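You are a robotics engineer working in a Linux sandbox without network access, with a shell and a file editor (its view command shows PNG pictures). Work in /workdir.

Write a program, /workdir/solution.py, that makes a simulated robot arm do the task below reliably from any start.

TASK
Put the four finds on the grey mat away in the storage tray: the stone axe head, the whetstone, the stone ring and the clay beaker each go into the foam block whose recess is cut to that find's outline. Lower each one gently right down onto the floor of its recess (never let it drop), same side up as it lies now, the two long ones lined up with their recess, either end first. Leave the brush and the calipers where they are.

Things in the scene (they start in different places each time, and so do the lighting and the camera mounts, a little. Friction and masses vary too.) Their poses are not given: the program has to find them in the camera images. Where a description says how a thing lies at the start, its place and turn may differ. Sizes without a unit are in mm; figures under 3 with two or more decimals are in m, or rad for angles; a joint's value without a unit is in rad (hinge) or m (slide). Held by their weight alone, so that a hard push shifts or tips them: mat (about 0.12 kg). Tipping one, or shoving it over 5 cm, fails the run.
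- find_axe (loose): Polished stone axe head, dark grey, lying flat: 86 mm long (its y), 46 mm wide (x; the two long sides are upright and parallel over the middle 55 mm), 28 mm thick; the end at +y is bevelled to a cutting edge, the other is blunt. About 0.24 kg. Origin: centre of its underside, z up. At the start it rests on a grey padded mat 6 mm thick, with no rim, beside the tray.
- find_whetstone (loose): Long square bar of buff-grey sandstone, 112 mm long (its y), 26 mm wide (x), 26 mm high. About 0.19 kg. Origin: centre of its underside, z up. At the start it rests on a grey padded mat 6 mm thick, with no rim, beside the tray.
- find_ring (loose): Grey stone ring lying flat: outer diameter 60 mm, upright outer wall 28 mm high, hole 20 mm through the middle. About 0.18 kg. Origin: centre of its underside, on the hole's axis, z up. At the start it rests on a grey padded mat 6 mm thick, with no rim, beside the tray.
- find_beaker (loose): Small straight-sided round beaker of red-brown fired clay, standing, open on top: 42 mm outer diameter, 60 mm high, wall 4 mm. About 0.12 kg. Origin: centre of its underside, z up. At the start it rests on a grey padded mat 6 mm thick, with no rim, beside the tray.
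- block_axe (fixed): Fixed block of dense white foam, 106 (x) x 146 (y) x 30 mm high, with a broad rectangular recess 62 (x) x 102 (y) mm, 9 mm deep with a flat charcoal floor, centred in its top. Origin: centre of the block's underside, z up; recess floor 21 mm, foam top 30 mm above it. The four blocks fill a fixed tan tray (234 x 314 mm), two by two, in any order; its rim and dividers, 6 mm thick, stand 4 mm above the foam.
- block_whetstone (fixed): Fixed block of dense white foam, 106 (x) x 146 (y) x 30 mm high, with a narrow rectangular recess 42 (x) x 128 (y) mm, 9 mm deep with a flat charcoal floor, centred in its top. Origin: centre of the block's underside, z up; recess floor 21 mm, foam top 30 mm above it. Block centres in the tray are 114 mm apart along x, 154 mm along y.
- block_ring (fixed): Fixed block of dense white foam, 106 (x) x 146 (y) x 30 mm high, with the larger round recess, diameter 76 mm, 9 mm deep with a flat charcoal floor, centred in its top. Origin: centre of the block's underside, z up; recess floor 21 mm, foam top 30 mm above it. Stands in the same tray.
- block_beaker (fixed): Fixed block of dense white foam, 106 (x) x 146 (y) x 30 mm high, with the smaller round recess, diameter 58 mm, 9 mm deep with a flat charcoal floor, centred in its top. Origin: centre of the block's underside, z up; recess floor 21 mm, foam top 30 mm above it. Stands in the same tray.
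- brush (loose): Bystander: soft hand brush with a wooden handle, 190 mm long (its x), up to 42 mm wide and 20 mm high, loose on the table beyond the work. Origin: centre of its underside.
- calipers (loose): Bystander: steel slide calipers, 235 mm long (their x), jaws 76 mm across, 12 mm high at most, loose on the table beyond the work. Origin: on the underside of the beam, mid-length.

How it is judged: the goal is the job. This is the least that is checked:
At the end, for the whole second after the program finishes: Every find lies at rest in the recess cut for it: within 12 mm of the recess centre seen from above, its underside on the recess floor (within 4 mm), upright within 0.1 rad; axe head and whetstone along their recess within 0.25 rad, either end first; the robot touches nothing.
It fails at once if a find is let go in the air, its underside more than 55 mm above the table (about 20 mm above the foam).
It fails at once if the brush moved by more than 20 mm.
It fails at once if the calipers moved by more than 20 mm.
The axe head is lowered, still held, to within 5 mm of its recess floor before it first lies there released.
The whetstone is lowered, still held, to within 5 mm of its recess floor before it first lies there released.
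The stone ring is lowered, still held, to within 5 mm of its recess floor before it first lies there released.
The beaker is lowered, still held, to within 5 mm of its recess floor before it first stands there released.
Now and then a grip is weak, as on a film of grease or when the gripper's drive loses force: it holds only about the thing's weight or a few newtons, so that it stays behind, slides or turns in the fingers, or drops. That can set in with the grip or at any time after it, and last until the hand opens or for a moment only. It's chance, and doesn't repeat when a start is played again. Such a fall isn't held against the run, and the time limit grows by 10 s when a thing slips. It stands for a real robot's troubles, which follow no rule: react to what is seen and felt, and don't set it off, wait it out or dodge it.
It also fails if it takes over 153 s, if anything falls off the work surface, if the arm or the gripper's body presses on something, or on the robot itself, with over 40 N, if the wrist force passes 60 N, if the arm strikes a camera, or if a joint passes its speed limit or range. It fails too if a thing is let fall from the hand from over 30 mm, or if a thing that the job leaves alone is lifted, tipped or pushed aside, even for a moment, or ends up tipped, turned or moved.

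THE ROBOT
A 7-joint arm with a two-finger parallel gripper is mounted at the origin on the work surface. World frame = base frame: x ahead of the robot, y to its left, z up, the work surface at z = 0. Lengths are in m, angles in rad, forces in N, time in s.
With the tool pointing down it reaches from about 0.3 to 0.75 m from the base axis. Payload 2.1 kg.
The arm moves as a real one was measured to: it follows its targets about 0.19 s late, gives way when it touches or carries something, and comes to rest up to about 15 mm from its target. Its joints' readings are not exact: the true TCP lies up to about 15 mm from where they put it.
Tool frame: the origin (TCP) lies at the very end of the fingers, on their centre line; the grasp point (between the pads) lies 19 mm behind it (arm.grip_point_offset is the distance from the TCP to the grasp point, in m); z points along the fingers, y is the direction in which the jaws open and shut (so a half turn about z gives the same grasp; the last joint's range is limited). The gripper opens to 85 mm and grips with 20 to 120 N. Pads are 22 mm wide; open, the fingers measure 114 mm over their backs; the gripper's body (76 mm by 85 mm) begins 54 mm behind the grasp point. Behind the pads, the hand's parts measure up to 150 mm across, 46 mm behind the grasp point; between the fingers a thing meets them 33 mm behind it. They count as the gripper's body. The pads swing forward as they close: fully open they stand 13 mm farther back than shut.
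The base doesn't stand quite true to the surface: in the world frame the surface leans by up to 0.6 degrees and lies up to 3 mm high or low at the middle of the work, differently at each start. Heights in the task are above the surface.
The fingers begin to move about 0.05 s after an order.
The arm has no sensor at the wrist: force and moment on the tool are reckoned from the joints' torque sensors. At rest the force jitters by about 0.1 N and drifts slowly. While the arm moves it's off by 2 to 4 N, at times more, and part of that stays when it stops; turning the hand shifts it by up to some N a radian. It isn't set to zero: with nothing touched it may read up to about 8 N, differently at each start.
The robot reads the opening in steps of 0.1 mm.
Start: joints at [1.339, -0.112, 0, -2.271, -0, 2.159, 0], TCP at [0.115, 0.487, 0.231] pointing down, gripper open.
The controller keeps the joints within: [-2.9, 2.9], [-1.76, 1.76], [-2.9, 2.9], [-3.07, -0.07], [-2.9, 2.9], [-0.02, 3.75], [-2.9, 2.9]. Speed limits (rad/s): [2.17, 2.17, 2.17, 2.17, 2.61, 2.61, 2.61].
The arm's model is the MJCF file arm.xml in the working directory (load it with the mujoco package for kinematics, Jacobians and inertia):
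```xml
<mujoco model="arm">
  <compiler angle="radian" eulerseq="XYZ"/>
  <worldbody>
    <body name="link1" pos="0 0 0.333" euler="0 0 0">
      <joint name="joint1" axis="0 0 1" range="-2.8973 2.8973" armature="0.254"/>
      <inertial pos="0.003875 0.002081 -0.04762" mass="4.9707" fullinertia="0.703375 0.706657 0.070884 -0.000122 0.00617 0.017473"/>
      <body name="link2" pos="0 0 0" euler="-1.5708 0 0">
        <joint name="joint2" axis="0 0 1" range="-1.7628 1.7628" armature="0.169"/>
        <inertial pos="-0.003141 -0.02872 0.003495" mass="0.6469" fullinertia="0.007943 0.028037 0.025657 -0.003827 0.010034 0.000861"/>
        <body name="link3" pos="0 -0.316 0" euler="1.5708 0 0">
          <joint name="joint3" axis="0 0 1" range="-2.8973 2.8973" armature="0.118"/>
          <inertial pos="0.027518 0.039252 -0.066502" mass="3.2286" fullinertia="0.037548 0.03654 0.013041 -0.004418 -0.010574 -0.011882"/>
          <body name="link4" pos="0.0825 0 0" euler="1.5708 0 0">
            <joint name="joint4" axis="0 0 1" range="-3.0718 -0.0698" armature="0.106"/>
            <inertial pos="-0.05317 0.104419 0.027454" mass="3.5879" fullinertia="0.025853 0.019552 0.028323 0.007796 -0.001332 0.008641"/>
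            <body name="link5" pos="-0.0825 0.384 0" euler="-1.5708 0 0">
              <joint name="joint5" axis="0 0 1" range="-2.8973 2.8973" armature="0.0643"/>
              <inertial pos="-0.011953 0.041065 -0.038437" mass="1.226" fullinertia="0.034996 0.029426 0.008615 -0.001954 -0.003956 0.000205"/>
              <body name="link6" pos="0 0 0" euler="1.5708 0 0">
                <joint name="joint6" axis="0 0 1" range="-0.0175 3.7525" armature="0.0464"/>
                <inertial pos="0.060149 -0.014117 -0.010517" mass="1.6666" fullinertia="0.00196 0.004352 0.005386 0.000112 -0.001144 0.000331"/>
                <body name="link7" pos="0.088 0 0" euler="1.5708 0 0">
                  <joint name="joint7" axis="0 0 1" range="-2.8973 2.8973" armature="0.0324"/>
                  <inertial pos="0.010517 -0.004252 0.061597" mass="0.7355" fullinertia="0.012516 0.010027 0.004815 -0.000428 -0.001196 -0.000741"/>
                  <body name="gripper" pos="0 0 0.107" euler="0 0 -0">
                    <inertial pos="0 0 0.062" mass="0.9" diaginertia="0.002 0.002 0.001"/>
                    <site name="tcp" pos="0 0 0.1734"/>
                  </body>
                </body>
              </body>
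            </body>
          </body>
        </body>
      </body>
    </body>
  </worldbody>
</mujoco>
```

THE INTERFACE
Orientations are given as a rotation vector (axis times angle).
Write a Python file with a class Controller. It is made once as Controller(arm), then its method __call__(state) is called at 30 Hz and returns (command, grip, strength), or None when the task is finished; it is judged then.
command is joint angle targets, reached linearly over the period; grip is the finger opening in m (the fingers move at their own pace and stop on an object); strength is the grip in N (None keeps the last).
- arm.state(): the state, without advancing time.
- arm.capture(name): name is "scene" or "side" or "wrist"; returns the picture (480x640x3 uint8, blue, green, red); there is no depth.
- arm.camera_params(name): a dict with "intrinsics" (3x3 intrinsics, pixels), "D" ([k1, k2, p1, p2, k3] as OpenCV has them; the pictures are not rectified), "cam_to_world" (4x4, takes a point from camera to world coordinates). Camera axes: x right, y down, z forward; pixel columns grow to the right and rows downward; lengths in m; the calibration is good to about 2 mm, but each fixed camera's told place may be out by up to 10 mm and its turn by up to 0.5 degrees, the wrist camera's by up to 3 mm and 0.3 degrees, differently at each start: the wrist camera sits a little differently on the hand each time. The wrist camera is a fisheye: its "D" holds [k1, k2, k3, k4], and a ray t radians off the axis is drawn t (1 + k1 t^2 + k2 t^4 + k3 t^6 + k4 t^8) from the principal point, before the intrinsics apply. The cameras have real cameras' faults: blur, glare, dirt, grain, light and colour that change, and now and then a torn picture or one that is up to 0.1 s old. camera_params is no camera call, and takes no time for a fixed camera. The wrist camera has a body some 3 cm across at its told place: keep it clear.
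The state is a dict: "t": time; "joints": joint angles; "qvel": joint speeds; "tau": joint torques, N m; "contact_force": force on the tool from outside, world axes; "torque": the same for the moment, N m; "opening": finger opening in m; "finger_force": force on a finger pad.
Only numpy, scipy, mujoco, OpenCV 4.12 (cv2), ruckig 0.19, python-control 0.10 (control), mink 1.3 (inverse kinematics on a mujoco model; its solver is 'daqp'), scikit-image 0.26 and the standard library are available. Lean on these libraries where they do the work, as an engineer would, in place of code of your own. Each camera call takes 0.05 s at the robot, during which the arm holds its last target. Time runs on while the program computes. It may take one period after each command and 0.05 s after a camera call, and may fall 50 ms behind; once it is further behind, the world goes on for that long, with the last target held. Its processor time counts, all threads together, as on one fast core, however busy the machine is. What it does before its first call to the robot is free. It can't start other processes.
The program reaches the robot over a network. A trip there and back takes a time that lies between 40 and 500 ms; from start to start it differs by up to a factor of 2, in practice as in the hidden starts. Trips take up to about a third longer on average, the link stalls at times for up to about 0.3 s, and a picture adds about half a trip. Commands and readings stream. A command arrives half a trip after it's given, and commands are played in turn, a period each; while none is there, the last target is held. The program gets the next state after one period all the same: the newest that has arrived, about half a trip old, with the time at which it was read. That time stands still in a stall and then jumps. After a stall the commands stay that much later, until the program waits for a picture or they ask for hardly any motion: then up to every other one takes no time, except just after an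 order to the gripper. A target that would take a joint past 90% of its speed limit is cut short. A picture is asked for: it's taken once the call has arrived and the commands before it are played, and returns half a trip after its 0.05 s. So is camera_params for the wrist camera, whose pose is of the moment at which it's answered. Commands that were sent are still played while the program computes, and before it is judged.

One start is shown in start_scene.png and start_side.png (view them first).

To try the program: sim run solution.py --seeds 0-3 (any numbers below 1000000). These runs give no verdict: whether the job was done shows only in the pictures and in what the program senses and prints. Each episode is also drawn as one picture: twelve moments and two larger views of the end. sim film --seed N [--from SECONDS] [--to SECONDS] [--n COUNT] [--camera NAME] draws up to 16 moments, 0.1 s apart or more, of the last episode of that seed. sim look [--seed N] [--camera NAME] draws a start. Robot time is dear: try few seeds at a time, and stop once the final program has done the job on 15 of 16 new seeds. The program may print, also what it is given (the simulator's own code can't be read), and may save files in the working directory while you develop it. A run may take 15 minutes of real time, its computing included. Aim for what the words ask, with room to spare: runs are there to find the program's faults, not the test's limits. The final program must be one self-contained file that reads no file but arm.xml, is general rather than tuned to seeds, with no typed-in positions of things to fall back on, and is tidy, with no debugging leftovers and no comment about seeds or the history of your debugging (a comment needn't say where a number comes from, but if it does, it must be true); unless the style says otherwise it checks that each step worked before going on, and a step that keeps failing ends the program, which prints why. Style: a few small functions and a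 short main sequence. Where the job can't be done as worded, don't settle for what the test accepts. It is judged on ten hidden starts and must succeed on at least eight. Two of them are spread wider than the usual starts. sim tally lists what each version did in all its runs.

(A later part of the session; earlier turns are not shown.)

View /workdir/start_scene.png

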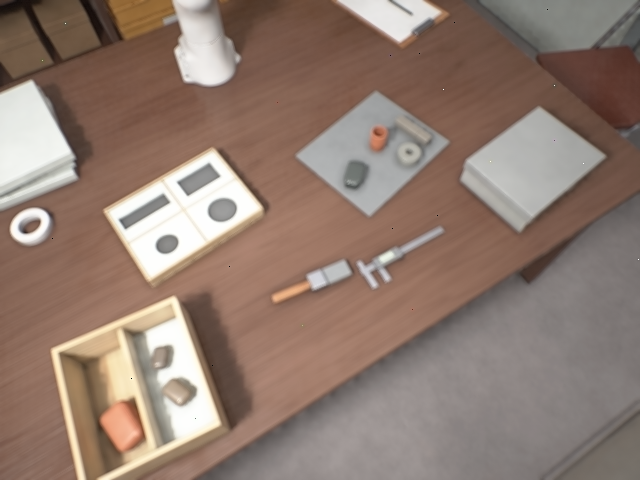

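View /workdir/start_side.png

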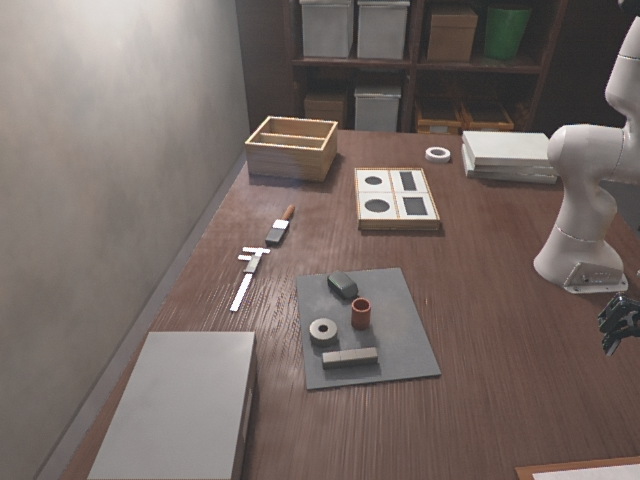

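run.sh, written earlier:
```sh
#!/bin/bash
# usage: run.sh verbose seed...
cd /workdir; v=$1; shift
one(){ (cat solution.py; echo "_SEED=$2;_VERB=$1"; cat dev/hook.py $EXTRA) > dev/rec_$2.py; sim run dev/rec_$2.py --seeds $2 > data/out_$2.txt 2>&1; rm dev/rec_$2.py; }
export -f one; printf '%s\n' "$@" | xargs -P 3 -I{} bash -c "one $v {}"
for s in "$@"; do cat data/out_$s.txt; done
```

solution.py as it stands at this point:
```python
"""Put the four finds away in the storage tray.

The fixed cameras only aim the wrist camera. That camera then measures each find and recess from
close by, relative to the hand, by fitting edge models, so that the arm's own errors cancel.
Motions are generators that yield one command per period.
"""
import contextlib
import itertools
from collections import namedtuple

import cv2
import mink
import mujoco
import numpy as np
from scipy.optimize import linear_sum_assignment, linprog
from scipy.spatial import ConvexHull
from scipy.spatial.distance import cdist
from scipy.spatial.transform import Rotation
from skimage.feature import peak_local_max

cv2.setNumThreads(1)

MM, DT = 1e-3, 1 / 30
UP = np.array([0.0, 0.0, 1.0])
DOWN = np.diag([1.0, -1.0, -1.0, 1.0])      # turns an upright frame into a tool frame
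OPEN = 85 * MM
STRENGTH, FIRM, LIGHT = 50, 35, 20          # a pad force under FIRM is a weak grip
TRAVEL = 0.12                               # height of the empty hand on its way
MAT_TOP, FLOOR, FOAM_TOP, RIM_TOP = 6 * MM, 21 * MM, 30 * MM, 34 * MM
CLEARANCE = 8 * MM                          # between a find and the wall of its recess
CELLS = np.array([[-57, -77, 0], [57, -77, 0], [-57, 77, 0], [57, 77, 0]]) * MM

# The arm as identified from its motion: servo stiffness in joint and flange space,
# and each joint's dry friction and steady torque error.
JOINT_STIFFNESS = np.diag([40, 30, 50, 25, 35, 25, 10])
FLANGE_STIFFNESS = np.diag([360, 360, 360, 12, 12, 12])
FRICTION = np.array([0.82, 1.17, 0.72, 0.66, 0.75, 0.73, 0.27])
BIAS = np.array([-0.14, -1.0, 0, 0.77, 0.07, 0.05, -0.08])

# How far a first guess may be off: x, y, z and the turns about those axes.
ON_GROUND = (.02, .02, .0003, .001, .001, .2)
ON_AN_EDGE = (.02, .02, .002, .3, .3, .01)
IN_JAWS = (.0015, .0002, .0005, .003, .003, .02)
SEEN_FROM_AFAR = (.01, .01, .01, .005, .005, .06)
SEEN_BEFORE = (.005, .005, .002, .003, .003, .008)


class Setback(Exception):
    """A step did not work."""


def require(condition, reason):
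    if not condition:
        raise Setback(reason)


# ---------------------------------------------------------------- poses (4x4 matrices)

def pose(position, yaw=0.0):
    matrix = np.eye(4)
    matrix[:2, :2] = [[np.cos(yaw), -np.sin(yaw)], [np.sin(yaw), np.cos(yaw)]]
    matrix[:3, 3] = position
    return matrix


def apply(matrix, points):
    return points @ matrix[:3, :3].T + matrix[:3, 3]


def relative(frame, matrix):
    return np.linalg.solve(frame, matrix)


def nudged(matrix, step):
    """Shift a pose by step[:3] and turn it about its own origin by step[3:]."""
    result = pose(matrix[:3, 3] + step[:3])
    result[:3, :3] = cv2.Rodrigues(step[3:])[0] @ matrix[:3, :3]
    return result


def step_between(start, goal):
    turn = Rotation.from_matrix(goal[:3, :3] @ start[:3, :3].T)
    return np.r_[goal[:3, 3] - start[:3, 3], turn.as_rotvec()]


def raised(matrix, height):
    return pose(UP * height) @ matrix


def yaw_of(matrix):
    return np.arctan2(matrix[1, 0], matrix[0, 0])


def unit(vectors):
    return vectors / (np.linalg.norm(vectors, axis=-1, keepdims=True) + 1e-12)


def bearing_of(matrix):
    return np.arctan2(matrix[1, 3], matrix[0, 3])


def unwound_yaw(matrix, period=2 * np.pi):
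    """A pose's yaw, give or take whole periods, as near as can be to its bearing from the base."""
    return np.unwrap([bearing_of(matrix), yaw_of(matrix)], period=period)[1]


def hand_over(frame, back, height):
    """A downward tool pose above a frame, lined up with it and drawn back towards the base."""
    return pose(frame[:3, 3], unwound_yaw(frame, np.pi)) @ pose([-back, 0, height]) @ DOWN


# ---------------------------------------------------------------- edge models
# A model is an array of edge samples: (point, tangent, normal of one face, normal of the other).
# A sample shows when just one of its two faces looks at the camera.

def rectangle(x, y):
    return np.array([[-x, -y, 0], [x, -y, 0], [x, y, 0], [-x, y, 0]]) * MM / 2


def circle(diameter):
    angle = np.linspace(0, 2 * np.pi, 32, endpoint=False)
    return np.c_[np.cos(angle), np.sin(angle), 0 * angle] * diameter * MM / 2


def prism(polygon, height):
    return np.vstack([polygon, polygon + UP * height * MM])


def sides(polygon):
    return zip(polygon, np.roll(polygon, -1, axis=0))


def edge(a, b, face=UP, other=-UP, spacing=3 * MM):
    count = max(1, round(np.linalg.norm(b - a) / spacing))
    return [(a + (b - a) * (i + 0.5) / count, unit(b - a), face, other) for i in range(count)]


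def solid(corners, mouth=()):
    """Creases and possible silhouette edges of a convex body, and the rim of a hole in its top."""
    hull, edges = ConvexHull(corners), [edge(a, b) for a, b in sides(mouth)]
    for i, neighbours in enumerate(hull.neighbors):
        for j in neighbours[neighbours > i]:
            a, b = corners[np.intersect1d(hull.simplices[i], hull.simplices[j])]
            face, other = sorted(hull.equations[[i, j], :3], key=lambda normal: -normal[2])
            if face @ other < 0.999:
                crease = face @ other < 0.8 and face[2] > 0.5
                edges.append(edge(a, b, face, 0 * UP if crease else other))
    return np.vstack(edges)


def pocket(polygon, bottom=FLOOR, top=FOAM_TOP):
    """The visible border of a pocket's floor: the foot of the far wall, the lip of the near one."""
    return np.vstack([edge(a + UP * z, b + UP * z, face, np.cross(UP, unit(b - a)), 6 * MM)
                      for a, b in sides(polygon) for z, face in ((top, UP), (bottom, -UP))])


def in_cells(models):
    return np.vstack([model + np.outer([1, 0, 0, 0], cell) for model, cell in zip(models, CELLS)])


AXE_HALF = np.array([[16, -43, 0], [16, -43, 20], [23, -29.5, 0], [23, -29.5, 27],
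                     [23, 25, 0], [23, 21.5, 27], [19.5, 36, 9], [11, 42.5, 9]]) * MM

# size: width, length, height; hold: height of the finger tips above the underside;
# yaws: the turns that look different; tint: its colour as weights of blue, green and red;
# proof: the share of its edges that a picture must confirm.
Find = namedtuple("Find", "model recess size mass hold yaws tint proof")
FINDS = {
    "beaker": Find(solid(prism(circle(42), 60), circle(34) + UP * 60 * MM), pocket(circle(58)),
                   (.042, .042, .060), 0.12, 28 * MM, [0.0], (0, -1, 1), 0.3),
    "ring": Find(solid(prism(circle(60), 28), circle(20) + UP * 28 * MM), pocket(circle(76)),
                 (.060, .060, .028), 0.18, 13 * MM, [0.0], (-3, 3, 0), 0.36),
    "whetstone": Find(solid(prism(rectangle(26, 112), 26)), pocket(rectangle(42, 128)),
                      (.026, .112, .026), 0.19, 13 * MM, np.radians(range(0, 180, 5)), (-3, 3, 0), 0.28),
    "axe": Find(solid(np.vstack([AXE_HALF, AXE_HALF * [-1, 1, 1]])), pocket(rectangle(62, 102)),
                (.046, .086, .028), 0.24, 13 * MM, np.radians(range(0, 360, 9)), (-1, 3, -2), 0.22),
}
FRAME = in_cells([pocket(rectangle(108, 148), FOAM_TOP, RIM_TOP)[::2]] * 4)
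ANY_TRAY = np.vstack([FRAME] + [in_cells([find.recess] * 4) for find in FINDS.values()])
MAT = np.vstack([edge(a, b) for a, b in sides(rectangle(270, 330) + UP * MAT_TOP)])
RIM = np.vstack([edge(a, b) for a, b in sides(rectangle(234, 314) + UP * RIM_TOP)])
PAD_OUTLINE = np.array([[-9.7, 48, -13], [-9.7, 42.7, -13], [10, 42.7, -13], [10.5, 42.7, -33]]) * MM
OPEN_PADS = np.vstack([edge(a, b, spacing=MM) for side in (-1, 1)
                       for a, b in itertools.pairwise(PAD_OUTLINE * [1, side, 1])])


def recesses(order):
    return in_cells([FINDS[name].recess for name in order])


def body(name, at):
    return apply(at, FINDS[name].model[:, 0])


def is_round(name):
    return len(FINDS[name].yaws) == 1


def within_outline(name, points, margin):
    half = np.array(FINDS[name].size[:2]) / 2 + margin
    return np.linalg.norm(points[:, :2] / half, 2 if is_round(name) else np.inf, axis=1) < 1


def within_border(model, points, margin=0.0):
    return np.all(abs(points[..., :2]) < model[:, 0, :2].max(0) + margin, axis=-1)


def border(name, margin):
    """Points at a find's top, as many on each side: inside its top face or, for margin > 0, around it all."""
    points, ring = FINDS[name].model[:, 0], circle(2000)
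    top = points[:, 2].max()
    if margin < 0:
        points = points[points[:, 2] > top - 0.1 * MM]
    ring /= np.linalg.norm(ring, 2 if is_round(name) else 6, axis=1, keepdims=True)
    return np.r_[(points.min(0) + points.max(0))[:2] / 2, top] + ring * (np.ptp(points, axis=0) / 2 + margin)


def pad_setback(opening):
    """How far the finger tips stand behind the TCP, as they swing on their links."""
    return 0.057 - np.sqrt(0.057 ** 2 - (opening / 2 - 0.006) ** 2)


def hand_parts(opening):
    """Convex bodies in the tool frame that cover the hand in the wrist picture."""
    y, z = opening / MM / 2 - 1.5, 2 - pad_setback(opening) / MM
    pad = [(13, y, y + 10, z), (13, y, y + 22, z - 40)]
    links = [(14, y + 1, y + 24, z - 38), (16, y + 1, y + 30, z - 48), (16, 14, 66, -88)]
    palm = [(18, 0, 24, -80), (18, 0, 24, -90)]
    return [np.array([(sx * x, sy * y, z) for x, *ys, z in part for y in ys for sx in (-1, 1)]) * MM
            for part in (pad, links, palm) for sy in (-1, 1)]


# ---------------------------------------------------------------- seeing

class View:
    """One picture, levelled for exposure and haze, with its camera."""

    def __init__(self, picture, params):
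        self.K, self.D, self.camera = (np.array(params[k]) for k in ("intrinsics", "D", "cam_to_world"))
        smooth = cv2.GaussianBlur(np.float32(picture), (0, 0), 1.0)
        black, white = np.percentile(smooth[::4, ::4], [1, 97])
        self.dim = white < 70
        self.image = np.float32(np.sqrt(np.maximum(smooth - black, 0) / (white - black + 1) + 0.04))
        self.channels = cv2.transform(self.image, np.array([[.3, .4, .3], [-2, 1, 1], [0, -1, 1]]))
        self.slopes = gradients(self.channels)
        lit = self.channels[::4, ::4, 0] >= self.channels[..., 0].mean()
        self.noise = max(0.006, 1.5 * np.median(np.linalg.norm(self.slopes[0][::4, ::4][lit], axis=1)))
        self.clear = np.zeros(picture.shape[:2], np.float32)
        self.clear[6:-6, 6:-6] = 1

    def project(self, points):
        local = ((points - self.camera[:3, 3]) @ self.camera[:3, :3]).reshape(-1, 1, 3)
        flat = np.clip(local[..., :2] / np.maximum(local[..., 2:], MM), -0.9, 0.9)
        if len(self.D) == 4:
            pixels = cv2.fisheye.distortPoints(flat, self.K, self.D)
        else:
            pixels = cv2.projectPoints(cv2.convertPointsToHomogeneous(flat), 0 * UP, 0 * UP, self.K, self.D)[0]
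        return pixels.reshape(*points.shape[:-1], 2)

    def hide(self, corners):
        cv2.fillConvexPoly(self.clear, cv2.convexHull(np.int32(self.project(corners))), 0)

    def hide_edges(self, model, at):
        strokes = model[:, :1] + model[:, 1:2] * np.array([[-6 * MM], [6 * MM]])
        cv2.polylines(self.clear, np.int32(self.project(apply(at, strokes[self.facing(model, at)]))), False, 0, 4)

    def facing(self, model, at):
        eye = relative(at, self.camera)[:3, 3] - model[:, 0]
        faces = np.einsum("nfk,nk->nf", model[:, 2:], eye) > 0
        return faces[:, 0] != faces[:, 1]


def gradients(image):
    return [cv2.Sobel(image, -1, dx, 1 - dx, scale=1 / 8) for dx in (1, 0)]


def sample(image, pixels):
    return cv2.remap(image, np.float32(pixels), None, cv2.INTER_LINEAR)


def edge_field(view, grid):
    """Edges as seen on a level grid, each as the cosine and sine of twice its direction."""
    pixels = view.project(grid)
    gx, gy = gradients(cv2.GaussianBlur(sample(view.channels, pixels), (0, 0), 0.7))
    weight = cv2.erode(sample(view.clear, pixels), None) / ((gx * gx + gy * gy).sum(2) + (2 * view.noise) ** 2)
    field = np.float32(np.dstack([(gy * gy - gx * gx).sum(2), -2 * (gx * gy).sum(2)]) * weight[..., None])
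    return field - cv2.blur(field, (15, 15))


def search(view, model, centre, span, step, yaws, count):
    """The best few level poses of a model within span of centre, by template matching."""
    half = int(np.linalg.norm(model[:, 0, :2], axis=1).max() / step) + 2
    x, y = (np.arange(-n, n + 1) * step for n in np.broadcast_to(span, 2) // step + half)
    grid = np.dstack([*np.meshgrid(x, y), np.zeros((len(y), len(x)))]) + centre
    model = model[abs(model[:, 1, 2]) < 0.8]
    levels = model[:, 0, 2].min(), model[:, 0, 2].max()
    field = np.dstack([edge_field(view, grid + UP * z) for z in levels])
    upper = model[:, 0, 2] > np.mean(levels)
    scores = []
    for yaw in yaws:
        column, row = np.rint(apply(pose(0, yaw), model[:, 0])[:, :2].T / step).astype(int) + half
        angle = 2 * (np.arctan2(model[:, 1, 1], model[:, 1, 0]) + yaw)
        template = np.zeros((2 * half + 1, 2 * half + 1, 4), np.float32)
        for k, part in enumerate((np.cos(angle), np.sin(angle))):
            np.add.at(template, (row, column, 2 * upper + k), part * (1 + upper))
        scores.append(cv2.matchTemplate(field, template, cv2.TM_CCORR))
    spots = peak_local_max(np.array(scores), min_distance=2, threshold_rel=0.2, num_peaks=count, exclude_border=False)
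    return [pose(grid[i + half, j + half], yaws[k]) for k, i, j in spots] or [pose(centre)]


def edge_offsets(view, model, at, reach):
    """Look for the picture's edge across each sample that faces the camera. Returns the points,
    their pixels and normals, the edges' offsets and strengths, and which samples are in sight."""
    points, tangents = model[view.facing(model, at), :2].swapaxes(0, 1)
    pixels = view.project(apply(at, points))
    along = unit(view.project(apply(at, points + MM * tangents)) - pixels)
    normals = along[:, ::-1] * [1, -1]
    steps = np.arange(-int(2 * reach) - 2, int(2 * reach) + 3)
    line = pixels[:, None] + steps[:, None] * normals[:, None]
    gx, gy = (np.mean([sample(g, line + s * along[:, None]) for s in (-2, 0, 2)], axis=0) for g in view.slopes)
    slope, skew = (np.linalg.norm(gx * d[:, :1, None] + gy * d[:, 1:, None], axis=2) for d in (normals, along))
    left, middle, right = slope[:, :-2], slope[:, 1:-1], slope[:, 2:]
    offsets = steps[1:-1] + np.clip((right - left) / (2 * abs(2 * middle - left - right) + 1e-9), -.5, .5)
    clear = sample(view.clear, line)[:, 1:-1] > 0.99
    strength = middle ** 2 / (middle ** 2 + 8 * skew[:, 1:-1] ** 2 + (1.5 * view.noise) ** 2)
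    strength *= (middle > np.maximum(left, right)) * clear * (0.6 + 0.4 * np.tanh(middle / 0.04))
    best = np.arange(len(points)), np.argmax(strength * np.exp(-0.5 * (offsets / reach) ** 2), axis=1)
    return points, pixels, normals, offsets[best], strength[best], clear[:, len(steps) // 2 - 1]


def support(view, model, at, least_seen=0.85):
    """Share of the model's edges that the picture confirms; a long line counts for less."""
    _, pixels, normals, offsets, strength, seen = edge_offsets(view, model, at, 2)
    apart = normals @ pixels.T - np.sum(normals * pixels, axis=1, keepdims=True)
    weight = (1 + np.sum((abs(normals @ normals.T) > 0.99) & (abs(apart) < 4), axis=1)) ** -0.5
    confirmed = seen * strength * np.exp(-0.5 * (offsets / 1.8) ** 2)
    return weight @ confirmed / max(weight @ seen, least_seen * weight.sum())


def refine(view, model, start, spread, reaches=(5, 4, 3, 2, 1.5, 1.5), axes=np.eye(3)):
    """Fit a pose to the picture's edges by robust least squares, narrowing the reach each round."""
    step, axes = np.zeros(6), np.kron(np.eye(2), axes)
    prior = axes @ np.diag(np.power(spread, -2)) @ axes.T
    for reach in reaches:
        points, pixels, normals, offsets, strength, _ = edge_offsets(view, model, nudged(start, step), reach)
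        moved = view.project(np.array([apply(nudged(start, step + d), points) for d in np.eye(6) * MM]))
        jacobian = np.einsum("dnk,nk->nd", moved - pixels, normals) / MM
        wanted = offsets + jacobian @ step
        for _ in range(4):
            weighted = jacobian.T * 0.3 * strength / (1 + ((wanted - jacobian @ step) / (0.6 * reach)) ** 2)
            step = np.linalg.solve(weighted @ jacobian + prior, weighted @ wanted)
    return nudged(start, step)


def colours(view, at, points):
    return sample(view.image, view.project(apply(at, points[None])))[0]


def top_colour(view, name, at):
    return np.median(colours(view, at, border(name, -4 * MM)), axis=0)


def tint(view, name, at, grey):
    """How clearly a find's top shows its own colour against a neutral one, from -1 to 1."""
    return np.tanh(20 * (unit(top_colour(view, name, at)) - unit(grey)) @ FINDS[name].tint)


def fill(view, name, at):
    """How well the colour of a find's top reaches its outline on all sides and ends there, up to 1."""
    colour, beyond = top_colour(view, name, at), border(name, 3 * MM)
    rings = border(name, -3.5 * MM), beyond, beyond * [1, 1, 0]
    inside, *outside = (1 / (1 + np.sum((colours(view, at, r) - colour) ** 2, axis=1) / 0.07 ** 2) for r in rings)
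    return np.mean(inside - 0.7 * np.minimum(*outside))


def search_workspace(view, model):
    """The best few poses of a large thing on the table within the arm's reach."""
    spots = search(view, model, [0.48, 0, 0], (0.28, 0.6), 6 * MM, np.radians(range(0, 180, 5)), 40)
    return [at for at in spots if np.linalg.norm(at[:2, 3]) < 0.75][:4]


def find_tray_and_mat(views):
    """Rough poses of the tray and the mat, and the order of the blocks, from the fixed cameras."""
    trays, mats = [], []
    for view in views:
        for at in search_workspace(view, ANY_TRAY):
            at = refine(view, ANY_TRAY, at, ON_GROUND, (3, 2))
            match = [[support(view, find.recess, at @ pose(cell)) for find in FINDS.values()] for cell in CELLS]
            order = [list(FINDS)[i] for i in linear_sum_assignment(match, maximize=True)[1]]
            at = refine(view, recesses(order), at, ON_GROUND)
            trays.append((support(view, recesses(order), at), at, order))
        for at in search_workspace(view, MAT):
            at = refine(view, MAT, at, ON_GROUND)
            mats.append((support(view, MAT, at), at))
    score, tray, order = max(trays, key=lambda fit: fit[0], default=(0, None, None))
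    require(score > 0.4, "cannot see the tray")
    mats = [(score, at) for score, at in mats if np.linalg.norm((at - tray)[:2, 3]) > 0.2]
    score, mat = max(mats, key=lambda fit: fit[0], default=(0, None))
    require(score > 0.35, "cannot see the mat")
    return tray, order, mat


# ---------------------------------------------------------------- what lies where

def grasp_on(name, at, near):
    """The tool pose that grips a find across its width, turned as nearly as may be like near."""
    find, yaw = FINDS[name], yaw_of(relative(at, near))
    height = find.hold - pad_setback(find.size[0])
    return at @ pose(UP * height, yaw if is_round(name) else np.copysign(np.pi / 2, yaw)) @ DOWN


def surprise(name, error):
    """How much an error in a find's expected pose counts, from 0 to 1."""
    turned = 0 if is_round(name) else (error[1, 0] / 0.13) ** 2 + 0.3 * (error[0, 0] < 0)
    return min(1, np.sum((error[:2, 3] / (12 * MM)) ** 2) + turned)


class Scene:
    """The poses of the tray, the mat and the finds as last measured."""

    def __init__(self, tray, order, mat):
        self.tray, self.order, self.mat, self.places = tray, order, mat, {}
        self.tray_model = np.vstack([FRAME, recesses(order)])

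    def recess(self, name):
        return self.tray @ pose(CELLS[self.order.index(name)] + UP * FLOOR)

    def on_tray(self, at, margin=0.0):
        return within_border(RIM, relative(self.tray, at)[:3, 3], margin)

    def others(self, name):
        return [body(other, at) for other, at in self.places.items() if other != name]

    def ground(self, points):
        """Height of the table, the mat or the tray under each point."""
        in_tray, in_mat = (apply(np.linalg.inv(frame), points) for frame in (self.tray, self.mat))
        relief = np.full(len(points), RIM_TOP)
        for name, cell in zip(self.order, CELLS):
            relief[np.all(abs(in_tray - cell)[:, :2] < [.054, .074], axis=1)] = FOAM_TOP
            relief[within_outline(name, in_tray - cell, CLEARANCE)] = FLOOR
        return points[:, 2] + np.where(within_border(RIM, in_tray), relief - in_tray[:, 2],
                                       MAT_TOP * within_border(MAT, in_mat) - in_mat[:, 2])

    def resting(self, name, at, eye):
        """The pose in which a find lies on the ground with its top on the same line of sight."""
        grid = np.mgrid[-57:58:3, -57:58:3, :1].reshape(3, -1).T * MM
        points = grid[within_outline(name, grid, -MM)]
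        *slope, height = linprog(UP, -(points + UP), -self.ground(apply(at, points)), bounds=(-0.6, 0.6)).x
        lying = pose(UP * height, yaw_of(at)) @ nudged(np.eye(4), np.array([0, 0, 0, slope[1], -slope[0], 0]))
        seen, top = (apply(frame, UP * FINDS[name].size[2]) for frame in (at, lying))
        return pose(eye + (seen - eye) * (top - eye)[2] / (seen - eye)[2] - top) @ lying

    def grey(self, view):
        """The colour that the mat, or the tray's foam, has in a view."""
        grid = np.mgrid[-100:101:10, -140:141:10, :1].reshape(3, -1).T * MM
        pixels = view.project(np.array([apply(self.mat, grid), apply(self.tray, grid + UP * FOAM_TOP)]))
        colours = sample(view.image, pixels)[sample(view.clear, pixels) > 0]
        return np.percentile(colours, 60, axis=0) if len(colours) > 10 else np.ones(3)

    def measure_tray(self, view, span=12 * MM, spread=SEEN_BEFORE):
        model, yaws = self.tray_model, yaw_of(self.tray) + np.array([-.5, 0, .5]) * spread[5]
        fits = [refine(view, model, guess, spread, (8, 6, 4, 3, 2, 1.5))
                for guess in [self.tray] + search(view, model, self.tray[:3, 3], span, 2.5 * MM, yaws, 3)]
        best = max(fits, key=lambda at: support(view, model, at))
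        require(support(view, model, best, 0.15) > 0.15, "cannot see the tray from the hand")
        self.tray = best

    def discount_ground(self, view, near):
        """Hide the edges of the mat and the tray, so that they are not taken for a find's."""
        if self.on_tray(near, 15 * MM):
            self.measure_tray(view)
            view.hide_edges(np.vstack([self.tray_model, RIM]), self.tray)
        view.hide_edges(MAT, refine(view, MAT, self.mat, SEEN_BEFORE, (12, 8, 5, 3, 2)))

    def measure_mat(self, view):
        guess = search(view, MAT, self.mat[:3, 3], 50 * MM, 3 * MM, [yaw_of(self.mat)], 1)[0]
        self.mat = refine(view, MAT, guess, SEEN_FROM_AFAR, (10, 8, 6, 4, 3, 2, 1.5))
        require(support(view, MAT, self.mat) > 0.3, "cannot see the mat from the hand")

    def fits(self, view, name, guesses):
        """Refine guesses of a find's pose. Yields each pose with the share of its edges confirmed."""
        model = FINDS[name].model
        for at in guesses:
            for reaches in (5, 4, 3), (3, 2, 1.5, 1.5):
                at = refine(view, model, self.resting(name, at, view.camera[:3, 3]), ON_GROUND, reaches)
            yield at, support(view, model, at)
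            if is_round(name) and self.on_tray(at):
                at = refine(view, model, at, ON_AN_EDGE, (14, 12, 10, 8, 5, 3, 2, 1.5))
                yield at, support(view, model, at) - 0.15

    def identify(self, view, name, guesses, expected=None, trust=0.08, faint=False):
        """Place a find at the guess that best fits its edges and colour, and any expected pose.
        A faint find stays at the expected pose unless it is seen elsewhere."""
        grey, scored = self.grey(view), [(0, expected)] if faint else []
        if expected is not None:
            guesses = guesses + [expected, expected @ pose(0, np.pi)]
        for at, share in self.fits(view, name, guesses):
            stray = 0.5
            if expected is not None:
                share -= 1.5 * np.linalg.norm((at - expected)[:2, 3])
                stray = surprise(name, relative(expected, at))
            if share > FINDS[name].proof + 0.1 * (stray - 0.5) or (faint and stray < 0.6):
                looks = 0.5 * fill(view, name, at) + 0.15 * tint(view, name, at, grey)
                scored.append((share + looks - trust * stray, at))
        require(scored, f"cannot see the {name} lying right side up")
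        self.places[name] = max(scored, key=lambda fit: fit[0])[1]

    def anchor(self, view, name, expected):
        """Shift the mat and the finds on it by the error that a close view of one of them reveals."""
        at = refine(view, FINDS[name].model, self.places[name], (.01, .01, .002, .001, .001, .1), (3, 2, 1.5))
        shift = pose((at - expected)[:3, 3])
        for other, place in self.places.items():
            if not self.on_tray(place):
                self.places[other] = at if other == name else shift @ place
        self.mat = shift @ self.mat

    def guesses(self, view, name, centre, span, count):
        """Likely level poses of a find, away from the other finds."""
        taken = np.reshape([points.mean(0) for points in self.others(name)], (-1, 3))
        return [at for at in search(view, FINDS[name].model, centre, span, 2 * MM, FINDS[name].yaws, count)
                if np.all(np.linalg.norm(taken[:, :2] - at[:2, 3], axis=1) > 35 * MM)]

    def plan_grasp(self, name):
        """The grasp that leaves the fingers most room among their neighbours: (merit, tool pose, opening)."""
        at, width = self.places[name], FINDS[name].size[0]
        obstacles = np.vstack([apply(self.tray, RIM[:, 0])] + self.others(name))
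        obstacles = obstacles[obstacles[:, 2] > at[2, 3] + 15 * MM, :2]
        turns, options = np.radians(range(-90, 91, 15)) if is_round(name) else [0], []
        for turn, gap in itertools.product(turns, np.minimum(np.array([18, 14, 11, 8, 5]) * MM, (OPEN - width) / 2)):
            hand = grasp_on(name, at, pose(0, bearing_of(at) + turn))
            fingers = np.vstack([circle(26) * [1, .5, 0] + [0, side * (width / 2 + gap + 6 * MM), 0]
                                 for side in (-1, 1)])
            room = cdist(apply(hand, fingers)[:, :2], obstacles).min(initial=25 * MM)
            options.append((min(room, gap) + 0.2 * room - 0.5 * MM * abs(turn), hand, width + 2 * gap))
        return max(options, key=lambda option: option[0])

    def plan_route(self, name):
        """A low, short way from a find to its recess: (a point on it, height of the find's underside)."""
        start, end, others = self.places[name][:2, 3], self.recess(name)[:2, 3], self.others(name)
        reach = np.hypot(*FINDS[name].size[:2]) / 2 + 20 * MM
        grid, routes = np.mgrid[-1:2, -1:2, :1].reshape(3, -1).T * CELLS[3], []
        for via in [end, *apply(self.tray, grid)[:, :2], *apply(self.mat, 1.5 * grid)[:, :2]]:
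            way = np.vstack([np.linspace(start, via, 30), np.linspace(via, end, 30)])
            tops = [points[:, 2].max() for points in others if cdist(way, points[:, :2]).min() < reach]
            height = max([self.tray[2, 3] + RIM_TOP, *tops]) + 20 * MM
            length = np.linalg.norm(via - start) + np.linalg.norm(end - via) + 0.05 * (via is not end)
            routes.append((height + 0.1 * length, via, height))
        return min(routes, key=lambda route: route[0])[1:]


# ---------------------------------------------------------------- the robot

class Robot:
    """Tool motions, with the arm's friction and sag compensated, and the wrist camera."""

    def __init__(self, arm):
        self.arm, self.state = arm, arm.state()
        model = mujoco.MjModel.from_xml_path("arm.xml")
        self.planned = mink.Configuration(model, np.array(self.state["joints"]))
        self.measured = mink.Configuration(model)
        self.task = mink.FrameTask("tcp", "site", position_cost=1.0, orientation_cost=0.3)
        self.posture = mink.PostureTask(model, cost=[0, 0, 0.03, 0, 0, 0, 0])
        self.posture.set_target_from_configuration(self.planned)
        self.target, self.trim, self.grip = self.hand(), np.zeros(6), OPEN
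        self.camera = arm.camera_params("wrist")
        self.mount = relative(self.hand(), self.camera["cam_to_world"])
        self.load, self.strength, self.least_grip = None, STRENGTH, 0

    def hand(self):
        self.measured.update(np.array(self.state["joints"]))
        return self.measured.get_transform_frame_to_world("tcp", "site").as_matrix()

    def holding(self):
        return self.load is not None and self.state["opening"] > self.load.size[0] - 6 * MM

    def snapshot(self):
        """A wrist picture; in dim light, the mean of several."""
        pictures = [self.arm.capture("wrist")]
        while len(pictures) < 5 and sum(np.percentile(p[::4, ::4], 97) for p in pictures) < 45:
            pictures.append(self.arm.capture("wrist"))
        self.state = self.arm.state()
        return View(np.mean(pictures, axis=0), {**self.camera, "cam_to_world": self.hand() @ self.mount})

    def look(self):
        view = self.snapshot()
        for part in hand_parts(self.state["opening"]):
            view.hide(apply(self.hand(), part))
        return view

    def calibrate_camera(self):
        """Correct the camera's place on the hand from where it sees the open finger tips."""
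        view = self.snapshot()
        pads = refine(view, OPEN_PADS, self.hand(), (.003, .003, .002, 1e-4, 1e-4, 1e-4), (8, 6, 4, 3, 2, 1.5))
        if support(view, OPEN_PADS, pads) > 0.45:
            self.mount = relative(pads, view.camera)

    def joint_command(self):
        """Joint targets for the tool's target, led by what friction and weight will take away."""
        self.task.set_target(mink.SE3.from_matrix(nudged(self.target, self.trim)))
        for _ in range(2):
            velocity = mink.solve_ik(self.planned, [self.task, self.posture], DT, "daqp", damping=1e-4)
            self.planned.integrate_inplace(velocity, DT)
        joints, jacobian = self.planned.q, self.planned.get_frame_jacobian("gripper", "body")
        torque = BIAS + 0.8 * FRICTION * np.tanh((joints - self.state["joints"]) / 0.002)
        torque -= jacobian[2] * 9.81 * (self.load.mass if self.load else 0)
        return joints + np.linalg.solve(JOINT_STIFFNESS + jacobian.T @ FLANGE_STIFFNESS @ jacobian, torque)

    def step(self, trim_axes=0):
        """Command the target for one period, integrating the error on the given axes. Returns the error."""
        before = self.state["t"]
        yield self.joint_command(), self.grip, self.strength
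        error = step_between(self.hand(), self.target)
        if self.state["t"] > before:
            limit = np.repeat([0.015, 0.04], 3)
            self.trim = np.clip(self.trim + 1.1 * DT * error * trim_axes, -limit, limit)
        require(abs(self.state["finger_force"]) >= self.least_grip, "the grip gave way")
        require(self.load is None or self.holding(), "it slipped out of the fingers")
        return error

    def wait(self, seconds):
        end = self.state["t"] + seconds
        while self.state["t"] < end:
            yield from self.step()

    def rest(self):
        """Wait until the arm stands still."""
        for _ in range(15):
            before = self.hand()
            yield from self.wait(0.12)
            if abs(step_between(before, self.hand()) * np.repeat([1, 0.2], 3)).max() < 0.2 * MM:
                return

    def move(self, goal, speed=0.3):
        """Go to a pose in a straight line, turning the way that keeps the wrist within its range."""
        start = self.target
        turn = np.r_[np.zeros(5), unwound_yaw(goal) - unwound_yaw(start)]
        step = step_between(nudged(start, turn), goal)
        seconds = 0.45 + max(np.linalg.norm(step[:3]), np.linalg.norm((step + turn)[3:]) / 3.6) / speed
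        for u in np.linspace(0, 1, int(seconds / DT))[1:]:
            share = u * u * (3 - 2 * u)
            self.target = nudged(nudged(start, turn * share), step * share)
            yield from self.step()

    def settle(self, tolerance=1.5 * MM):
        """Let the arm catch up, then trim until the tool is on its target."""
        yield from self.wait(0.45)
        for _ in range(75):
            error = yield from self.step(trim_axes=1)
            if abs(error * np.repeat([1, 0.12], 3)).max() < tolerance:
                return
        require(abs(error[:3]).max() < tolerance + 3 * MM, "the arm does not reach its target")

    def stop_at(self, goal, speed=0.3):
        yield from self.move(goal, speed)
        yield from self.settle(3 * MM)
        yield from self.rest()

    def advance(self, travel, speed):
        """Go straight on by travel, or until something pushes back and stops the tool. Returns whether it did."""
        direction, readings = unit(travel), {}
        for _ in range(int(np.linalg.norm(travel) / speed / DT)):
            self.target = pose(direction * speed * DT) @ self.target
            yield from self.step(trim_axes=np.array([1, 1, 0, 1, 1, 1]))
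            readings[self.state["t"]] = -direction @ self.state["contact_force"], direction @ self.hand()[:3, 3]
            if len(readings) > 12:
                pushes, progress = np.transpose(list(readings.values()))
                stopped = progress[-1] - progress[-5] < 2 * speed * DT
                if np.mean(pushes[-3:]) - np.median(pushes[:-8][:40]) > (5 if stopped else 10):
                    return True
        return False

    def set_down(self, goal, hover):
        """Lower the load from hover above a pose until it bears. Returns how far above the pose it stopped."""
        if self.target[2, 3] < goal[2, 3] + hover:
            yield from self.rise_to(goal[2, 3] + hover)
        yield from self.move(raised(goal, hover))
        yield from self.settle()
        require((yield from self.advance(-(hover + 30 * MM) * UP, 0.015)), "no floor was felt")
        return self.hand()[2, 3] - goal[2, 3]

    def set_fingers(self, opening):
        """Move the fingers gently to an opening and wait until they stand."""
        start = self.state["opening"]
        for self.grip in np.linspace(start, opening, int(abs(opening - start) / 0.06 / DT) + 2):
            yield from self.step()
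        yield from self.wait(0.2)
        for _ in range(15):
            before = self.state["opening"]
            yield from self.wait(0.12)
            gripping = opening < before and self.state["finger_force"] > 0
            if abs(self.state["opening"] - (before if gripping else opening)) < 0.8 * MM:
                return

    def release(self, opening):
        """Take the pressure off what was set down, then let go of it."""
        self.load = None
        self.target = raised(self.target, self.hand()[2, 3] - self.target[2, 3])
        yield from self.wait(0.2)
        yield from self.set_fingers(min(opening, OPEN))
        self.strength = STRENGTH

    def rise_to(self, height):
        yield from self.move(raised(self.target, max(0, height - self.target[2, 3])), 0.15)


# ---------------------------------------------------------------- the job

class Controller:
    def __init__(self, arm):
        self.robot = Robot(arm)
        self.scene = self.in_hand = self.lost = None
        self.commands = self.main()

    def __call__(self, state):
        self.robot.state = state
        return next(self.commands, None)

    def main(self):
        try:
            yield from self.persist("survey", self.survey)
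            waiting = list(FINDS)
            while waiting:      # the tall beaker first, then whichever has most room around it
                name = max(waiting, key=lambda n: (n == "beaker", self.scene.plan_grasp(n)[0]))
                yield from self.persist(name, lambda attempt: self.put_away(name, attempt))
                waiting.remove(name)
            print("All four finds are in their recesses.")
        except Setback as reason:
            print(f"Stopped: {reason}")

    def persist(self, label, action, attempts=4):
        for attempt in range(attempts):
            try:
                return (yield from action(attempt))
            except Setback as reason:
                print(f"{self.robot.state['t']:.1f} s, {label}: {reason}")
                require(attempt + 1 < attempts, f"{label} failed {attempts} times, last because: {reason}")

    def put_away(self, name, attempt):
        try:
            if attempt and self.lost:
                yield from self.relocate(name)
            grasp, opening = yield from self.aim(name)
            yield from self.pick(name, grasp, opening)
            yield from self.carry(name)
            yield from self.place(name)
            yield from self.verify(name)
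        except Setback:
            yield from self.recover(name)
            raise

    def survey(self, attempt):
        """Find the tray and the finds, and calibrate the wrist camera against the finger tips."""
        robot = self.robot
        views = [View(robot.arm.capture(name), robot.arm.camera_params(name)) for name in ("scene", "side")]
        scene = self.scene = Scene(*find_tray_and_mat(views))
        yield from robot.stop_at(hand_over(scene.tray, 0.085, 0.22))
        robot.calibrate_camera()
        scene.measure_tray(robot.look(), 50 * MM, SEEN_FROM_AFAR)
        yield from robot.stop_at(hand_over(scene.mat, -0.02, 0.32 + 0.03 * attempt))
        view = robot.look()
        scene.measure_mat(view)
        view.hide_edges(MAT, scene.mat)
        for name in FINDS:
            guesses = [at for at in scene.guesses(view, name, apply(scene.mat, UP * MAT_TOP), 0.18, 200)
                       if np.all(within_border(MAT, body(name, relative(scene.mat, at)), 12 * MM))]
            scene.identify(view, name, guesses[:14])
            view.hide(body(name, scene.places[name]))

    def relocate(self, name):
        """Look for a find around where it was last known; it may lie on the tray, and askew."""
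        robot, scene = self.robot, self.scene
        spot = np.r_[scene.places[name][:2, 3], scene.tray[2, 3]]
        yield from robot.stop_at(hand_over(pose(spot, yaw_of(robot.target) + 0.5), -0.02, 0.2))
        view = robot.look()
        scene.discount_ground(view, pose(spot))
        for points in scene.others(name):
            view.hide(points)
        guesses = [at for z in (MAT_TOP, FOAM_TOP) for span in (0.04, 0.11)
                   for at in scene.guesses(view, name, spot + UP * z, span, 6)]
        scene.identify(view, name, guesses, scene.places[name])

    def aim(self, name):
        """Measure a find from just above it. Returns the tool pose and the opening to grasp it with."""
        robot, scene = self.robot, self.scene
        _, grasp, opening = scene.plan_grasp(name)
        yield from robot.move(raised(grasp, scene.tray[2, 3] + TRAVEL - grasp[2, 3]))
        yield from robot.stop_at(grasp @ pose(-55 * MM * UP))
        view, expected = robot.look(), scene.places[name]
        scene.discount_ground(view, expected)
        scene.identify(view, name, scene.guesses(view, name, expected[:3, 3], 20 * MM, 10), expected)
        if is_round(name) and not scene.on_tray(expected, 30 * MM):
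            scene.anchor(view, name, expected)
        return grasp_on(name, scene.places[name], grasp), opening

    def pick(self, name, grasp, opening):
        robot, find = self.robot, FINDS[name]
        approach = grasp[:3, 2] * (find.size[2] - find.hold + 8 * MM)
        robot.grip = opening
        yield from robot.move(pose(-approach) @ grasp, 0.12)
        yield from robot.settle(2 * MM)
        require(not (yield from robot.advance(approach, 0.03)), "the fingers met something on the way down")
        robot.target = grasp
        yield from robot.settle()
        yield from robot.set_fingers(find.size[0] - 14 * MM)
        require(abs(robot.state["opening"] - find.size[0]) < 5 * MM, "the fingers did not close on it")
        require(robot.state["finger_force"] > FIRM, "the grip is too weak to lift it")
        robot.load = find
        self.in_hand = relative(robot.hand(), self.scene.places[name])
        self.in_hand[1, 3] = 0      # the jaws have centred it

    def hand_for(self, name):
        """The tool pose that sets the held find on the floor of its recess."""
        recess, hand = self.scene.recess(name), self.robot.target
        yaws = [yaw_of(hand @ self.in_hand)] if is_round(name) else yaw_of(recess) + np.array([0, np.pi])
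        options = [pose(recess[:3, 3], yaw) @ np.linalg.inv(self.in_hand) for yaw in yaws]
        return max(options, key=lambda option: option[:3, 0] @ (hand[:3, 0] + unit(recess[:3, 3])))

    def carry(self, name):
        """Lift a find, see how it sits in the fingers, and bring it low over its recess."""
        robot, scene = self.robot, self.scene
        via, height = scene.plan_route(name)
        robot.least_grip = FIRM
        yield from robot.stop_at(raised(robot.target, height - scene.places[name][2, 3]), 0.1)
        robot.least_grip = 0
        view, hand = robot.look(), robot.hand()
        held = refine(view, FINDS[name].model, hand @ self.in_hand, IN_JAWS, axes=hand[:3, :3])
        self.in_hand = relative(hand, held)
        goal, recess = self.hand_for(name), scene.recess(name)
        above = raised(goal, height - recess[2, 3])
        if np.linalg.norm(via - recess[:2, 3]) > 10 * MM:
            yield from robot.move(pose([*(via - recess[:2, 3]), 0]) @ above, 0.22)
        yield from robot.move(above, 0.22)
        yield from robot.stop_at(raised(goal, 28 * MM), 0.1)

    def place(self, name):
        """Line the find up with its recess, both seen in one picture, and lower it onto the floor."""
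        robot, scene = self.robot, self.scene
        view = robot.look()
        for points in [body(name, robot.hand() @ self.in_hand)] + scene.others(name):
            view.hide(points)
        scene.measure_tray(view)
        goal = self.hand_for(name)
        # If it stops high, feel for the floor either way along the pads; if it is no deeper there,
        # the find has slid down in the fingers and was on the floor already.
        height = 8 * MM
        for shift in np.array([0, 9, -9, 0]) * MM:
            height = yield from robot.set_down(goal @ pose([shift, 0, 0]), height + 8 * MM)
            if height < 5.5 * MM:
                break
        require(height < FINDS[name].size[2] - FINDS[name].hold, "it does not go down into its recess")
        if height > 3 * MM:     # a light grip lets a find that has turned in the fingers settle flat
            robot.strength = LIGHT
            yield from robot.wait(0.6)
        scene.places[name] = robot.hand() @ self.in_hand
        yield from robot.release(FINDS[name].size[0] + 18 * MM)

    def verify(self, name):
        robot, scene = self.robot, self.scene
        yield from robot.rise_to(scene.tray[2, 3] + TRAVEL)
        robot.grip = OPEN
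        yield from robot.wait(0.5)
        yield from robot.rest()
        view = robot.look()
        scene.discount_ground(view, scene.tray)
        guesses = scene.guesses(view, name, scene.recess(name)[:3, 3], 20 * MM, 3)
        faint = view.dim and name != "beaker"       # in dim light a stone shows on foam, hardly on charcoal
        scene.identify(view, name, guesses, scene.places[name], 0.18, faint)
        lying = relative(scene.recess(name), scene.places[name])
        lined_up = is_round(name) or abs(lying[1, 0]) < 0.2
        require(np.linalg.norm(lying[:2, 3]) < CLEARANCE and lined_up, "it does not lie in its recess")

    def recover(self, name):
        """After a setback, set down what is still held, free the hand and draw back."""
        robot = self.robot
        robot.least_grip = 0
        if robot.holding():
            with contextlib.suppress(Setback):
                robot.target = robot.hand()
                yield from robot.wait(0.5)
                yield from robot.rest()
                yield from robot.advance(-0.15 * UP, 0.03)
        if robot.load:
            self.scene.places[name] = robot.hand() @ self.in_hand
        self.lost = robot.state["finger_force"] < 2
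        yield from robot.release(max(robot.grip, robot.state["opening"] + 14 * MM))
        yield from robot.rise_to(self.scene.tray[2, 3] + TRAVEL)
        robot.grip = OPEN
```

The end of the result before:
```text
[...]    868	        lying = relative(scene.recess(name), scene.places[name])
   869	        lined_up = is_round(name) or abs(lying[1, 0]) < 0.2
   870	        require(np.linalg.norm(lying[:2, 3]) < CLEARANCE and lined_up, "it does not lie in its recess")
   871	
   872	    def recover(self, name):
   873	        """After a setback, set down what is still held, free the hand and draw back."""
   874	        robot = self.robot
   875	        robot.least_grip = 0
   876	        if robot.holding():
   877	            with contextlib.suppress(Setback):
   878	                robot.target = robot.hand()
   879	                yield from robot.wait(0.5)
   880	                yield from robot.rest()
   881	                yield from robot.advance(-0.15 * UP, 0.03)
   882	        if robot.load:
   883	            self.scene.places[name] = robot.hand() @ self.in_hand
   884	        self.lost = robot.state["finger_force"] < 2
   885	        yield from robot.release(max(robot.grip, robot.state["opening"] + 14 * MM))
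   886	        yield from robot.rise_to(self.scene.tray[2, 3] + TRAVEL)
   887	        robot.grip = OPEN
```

```bash
cd /workdir && python - <<'E'
s=open('solution.py').read()
s=s.replace("""            if is_round(name) and self.on_tray(at):
                at = refine""","""            off_centre = np.linalg.norm((at - self.recess(name))[:2, 3]) > 6 * MM
            if is_round(name) and self.on_tray(at) and off_centre:
                at = refine""")
s=s.replace("require(np.linalg.norm(lying[:2, 3]) < CLEARANCE and lined_up","require(np.linalg.norm(lying[:2, 3]) < CLEARANCE + MM and lined_up")
open('solution.py','w').write(s)
E
OMP_NUM_THREADS=1 timeout 1500 python dev/ev2.py data/old/[b-e]*.pk 2>&1 | tail -40; python -m pyflakes solution.py 2>&1 | head; cat dev/run.sh; sim tally | tail -20
```

```text
[([0.44, 0.55, 0.54], [420.0, -310.0], -1.5), ([0.5, 0.54, 0.54], [405.0, -313.0], 1.6), ([0.41, 0.68, 0.56], [408.0, -314.0], -1.6), ([0.4, 0.61, 0.59], [410.0, -311.0], 1.6), ([0.23, 0.5, 0.45], [432.0, -311.0], -1.5), ([0.38, 0.4, 0.6], [416.0, -311.0], 1.6), ([0.25, 0.56, 0.36], [431.0, -310.0], 1.6)]
b5 14 verify axe moved 3.2 margin 0.00 sup 0.00 fill 0.00 tint 0.00
c1 16 aim axe moved 0.0 margin 0.01 sup 0.33 fill 0.23 tint 1.00
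c1 18 relocate axe moved 0.7 margin 0.03 sup 0.37 fill 0.25 tint 1.00
c1 26 verify ring moved 1.6 margin 0.49 sup 0.21 fill 0.30 tint 0.88
c4 15 verify whetstone moved 13.8 margin 0.20 sup 0.66 fill 0.85 tint 0.84
c7 4 survey whetstone moved 99.0 margin 0.86 sup 0.51 fill 0.40 tint 0.98
c7 4 survey axe moved 99.0 margin 0.16 sup 0.43 fill 0.55 tint 0.81
c8 16 verify whetstone moved 12.6 margin 0.28 sup 0.60 fill 0.73 tint 0.26
c8 18 aim whetstone moved 5.9 margin 0.27 sup 0.57 fill 0.68 tint 0.43
d10 7 relocate beaker UNSEEN
d10 8 aim beaker UNSEEN
d10 9 relocate beaker UNSEEN
d10 10 aim beaker UNSEEN
d10 11 relocate beaker UNSEEN
d10 12 aim beaker UNSEEN
d10 15 verify beaker UNSEEN
d10 19 aim whetstone moved 0.3 margin 0.01 sup 0.59 fill 0.48 tint 0.24
d12 11 relocate ring UNSEEN
d12 12 relocate ring UNSEEN
d12 13 relocate ring UNSEEN
d9 16 aim axe moved 0.1 margin 0.03 sup 0.39 fill 0.34 tint 0.44
d9 23 verify axe moved 0.3 margin 0.00 sup 0.40 fill 0.52 tint 0.81
e11 11 aim whetstone moved 10.8 margin 0.88 sup 0.42 fill 0.68 tint 0.80
e11 16 relocate whetstone moved 33.3 margin 0.85 sup 0.43 fill 0.67 tint 0.59
e11 17 aim whetstone moved 5.8 margin 0.68 sup 0.36 fill 0.48 tint 0.52
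e11 18 relocate whetstone moved 184.5 margin 0.43 sup 0.39 fill 0.68 tint 0.25
e11 19 aim whetstone moved 0.0 margin 0.63 sup 0.33 fill 0.30 tint 0.99
e12 18 relocate axe UNSEEN
e12 20 aim axe moved 4.0 margin 0.15 sup 0.35 fill 0.25 tint 1.00
e12 23 verify axe moved 23.4 margin 0.46 sup 0.24 fill 0.54 tint -0.40
e12 24 relocate axe UNSEEN
e12 25 aim axe UNSEEN
e14 14 relocate axe moved 3.8 margin -0.00 sup 0.34 fill 0.37 tint 0.89
#!/bin/bash
# usage: run.sh verbose seed...
cd /workdir; v=$1; shift
one(){ (cat solution.py; echo "_SEED=$2;_VERB=$1"; cat dev/hook.py $EXTRA) > dev/rec_$2.py; sim run dev/rec_$2.py --seeds $2 > data/out_$2.txt 2>&1; rm dev/rec_$2.py; }
export -f one; printf '%s\n' "$@" | xargs -P 3 -I{} bash -c "one $v {}"
for s in "$@"; do cat data/out_$s.txt; done
versions 1-21: 42 runs
version 22, dev/rec_10.py: 1 runs, on seeds 10; peak wrist force 7 N, highest fall 0 mm, largest shift of a thing to be left alone 0 mm
version 23, dev/rec_11.py: 1 runs, on seeds 11; peak wrist force 9 N, highest fall 0 mm, largest shift of a thing to be left alone 0 mm
version 24, dev/rec_12.py: 1 runs, on seeds 12; peak wrist force 19 N, highest fall 40 mm, largest shift of a thing to be left alone 0 mm
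version 25, dev/rec_15.py: 1 runs, on seeds 15; peak wrist force 7 N, highest fall 0 mm, largest shift of a thing to be left alone 0 mm
version 26, dev/rec_14.py: 1 runs, on seeds 14; peak wrist force 8 N, highest fall 0 mm, largest shift of a thing to be left alone 0 mm
version 27, dev/rec_17.py: 1 runs, on seeds 17; peak wrist force 7 N, highest fall 0 mm, largest shift of a thing to be left alone 0 mm
version 28, dev/rec_13.py: 1 runs, on seeds 13; peak wrist force 4 N, highest fall 18 mm, largest shift of a thing to be left alone 0 mm
version 29, dev/rec_16.py: 1 runs, on seeds 16; peak wrist force 7 N, highest fall 0 mm, largest shift of a thing to be left alone 0 mm
version 30, dev/rec_12.py: 1 runs, on seeds 12; peak wrist force 6 N, highest fall 0 mm, largest shift of a thing to be left alone 0 mm
version 31, dev/rec_12.py: 1 runs, on seeds 12; peak wrist force 8 N, highest fall 0 mm, largest shift of a thing to be left alone 0 mm
version 32, dev/rec_13.py: 1 runs, on seeds 13; peak wrist force 6 N, highest fall 31 mm, largest shift of a thing to be left alone 0 mm
version 33, dev/rec_16.py: 1 runs, on seeds 16; peak wrist force 11 N, highest fall 0 mm, largest shift of a thing to be left alone 0 mm
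The program as it stands hasn't run.
```

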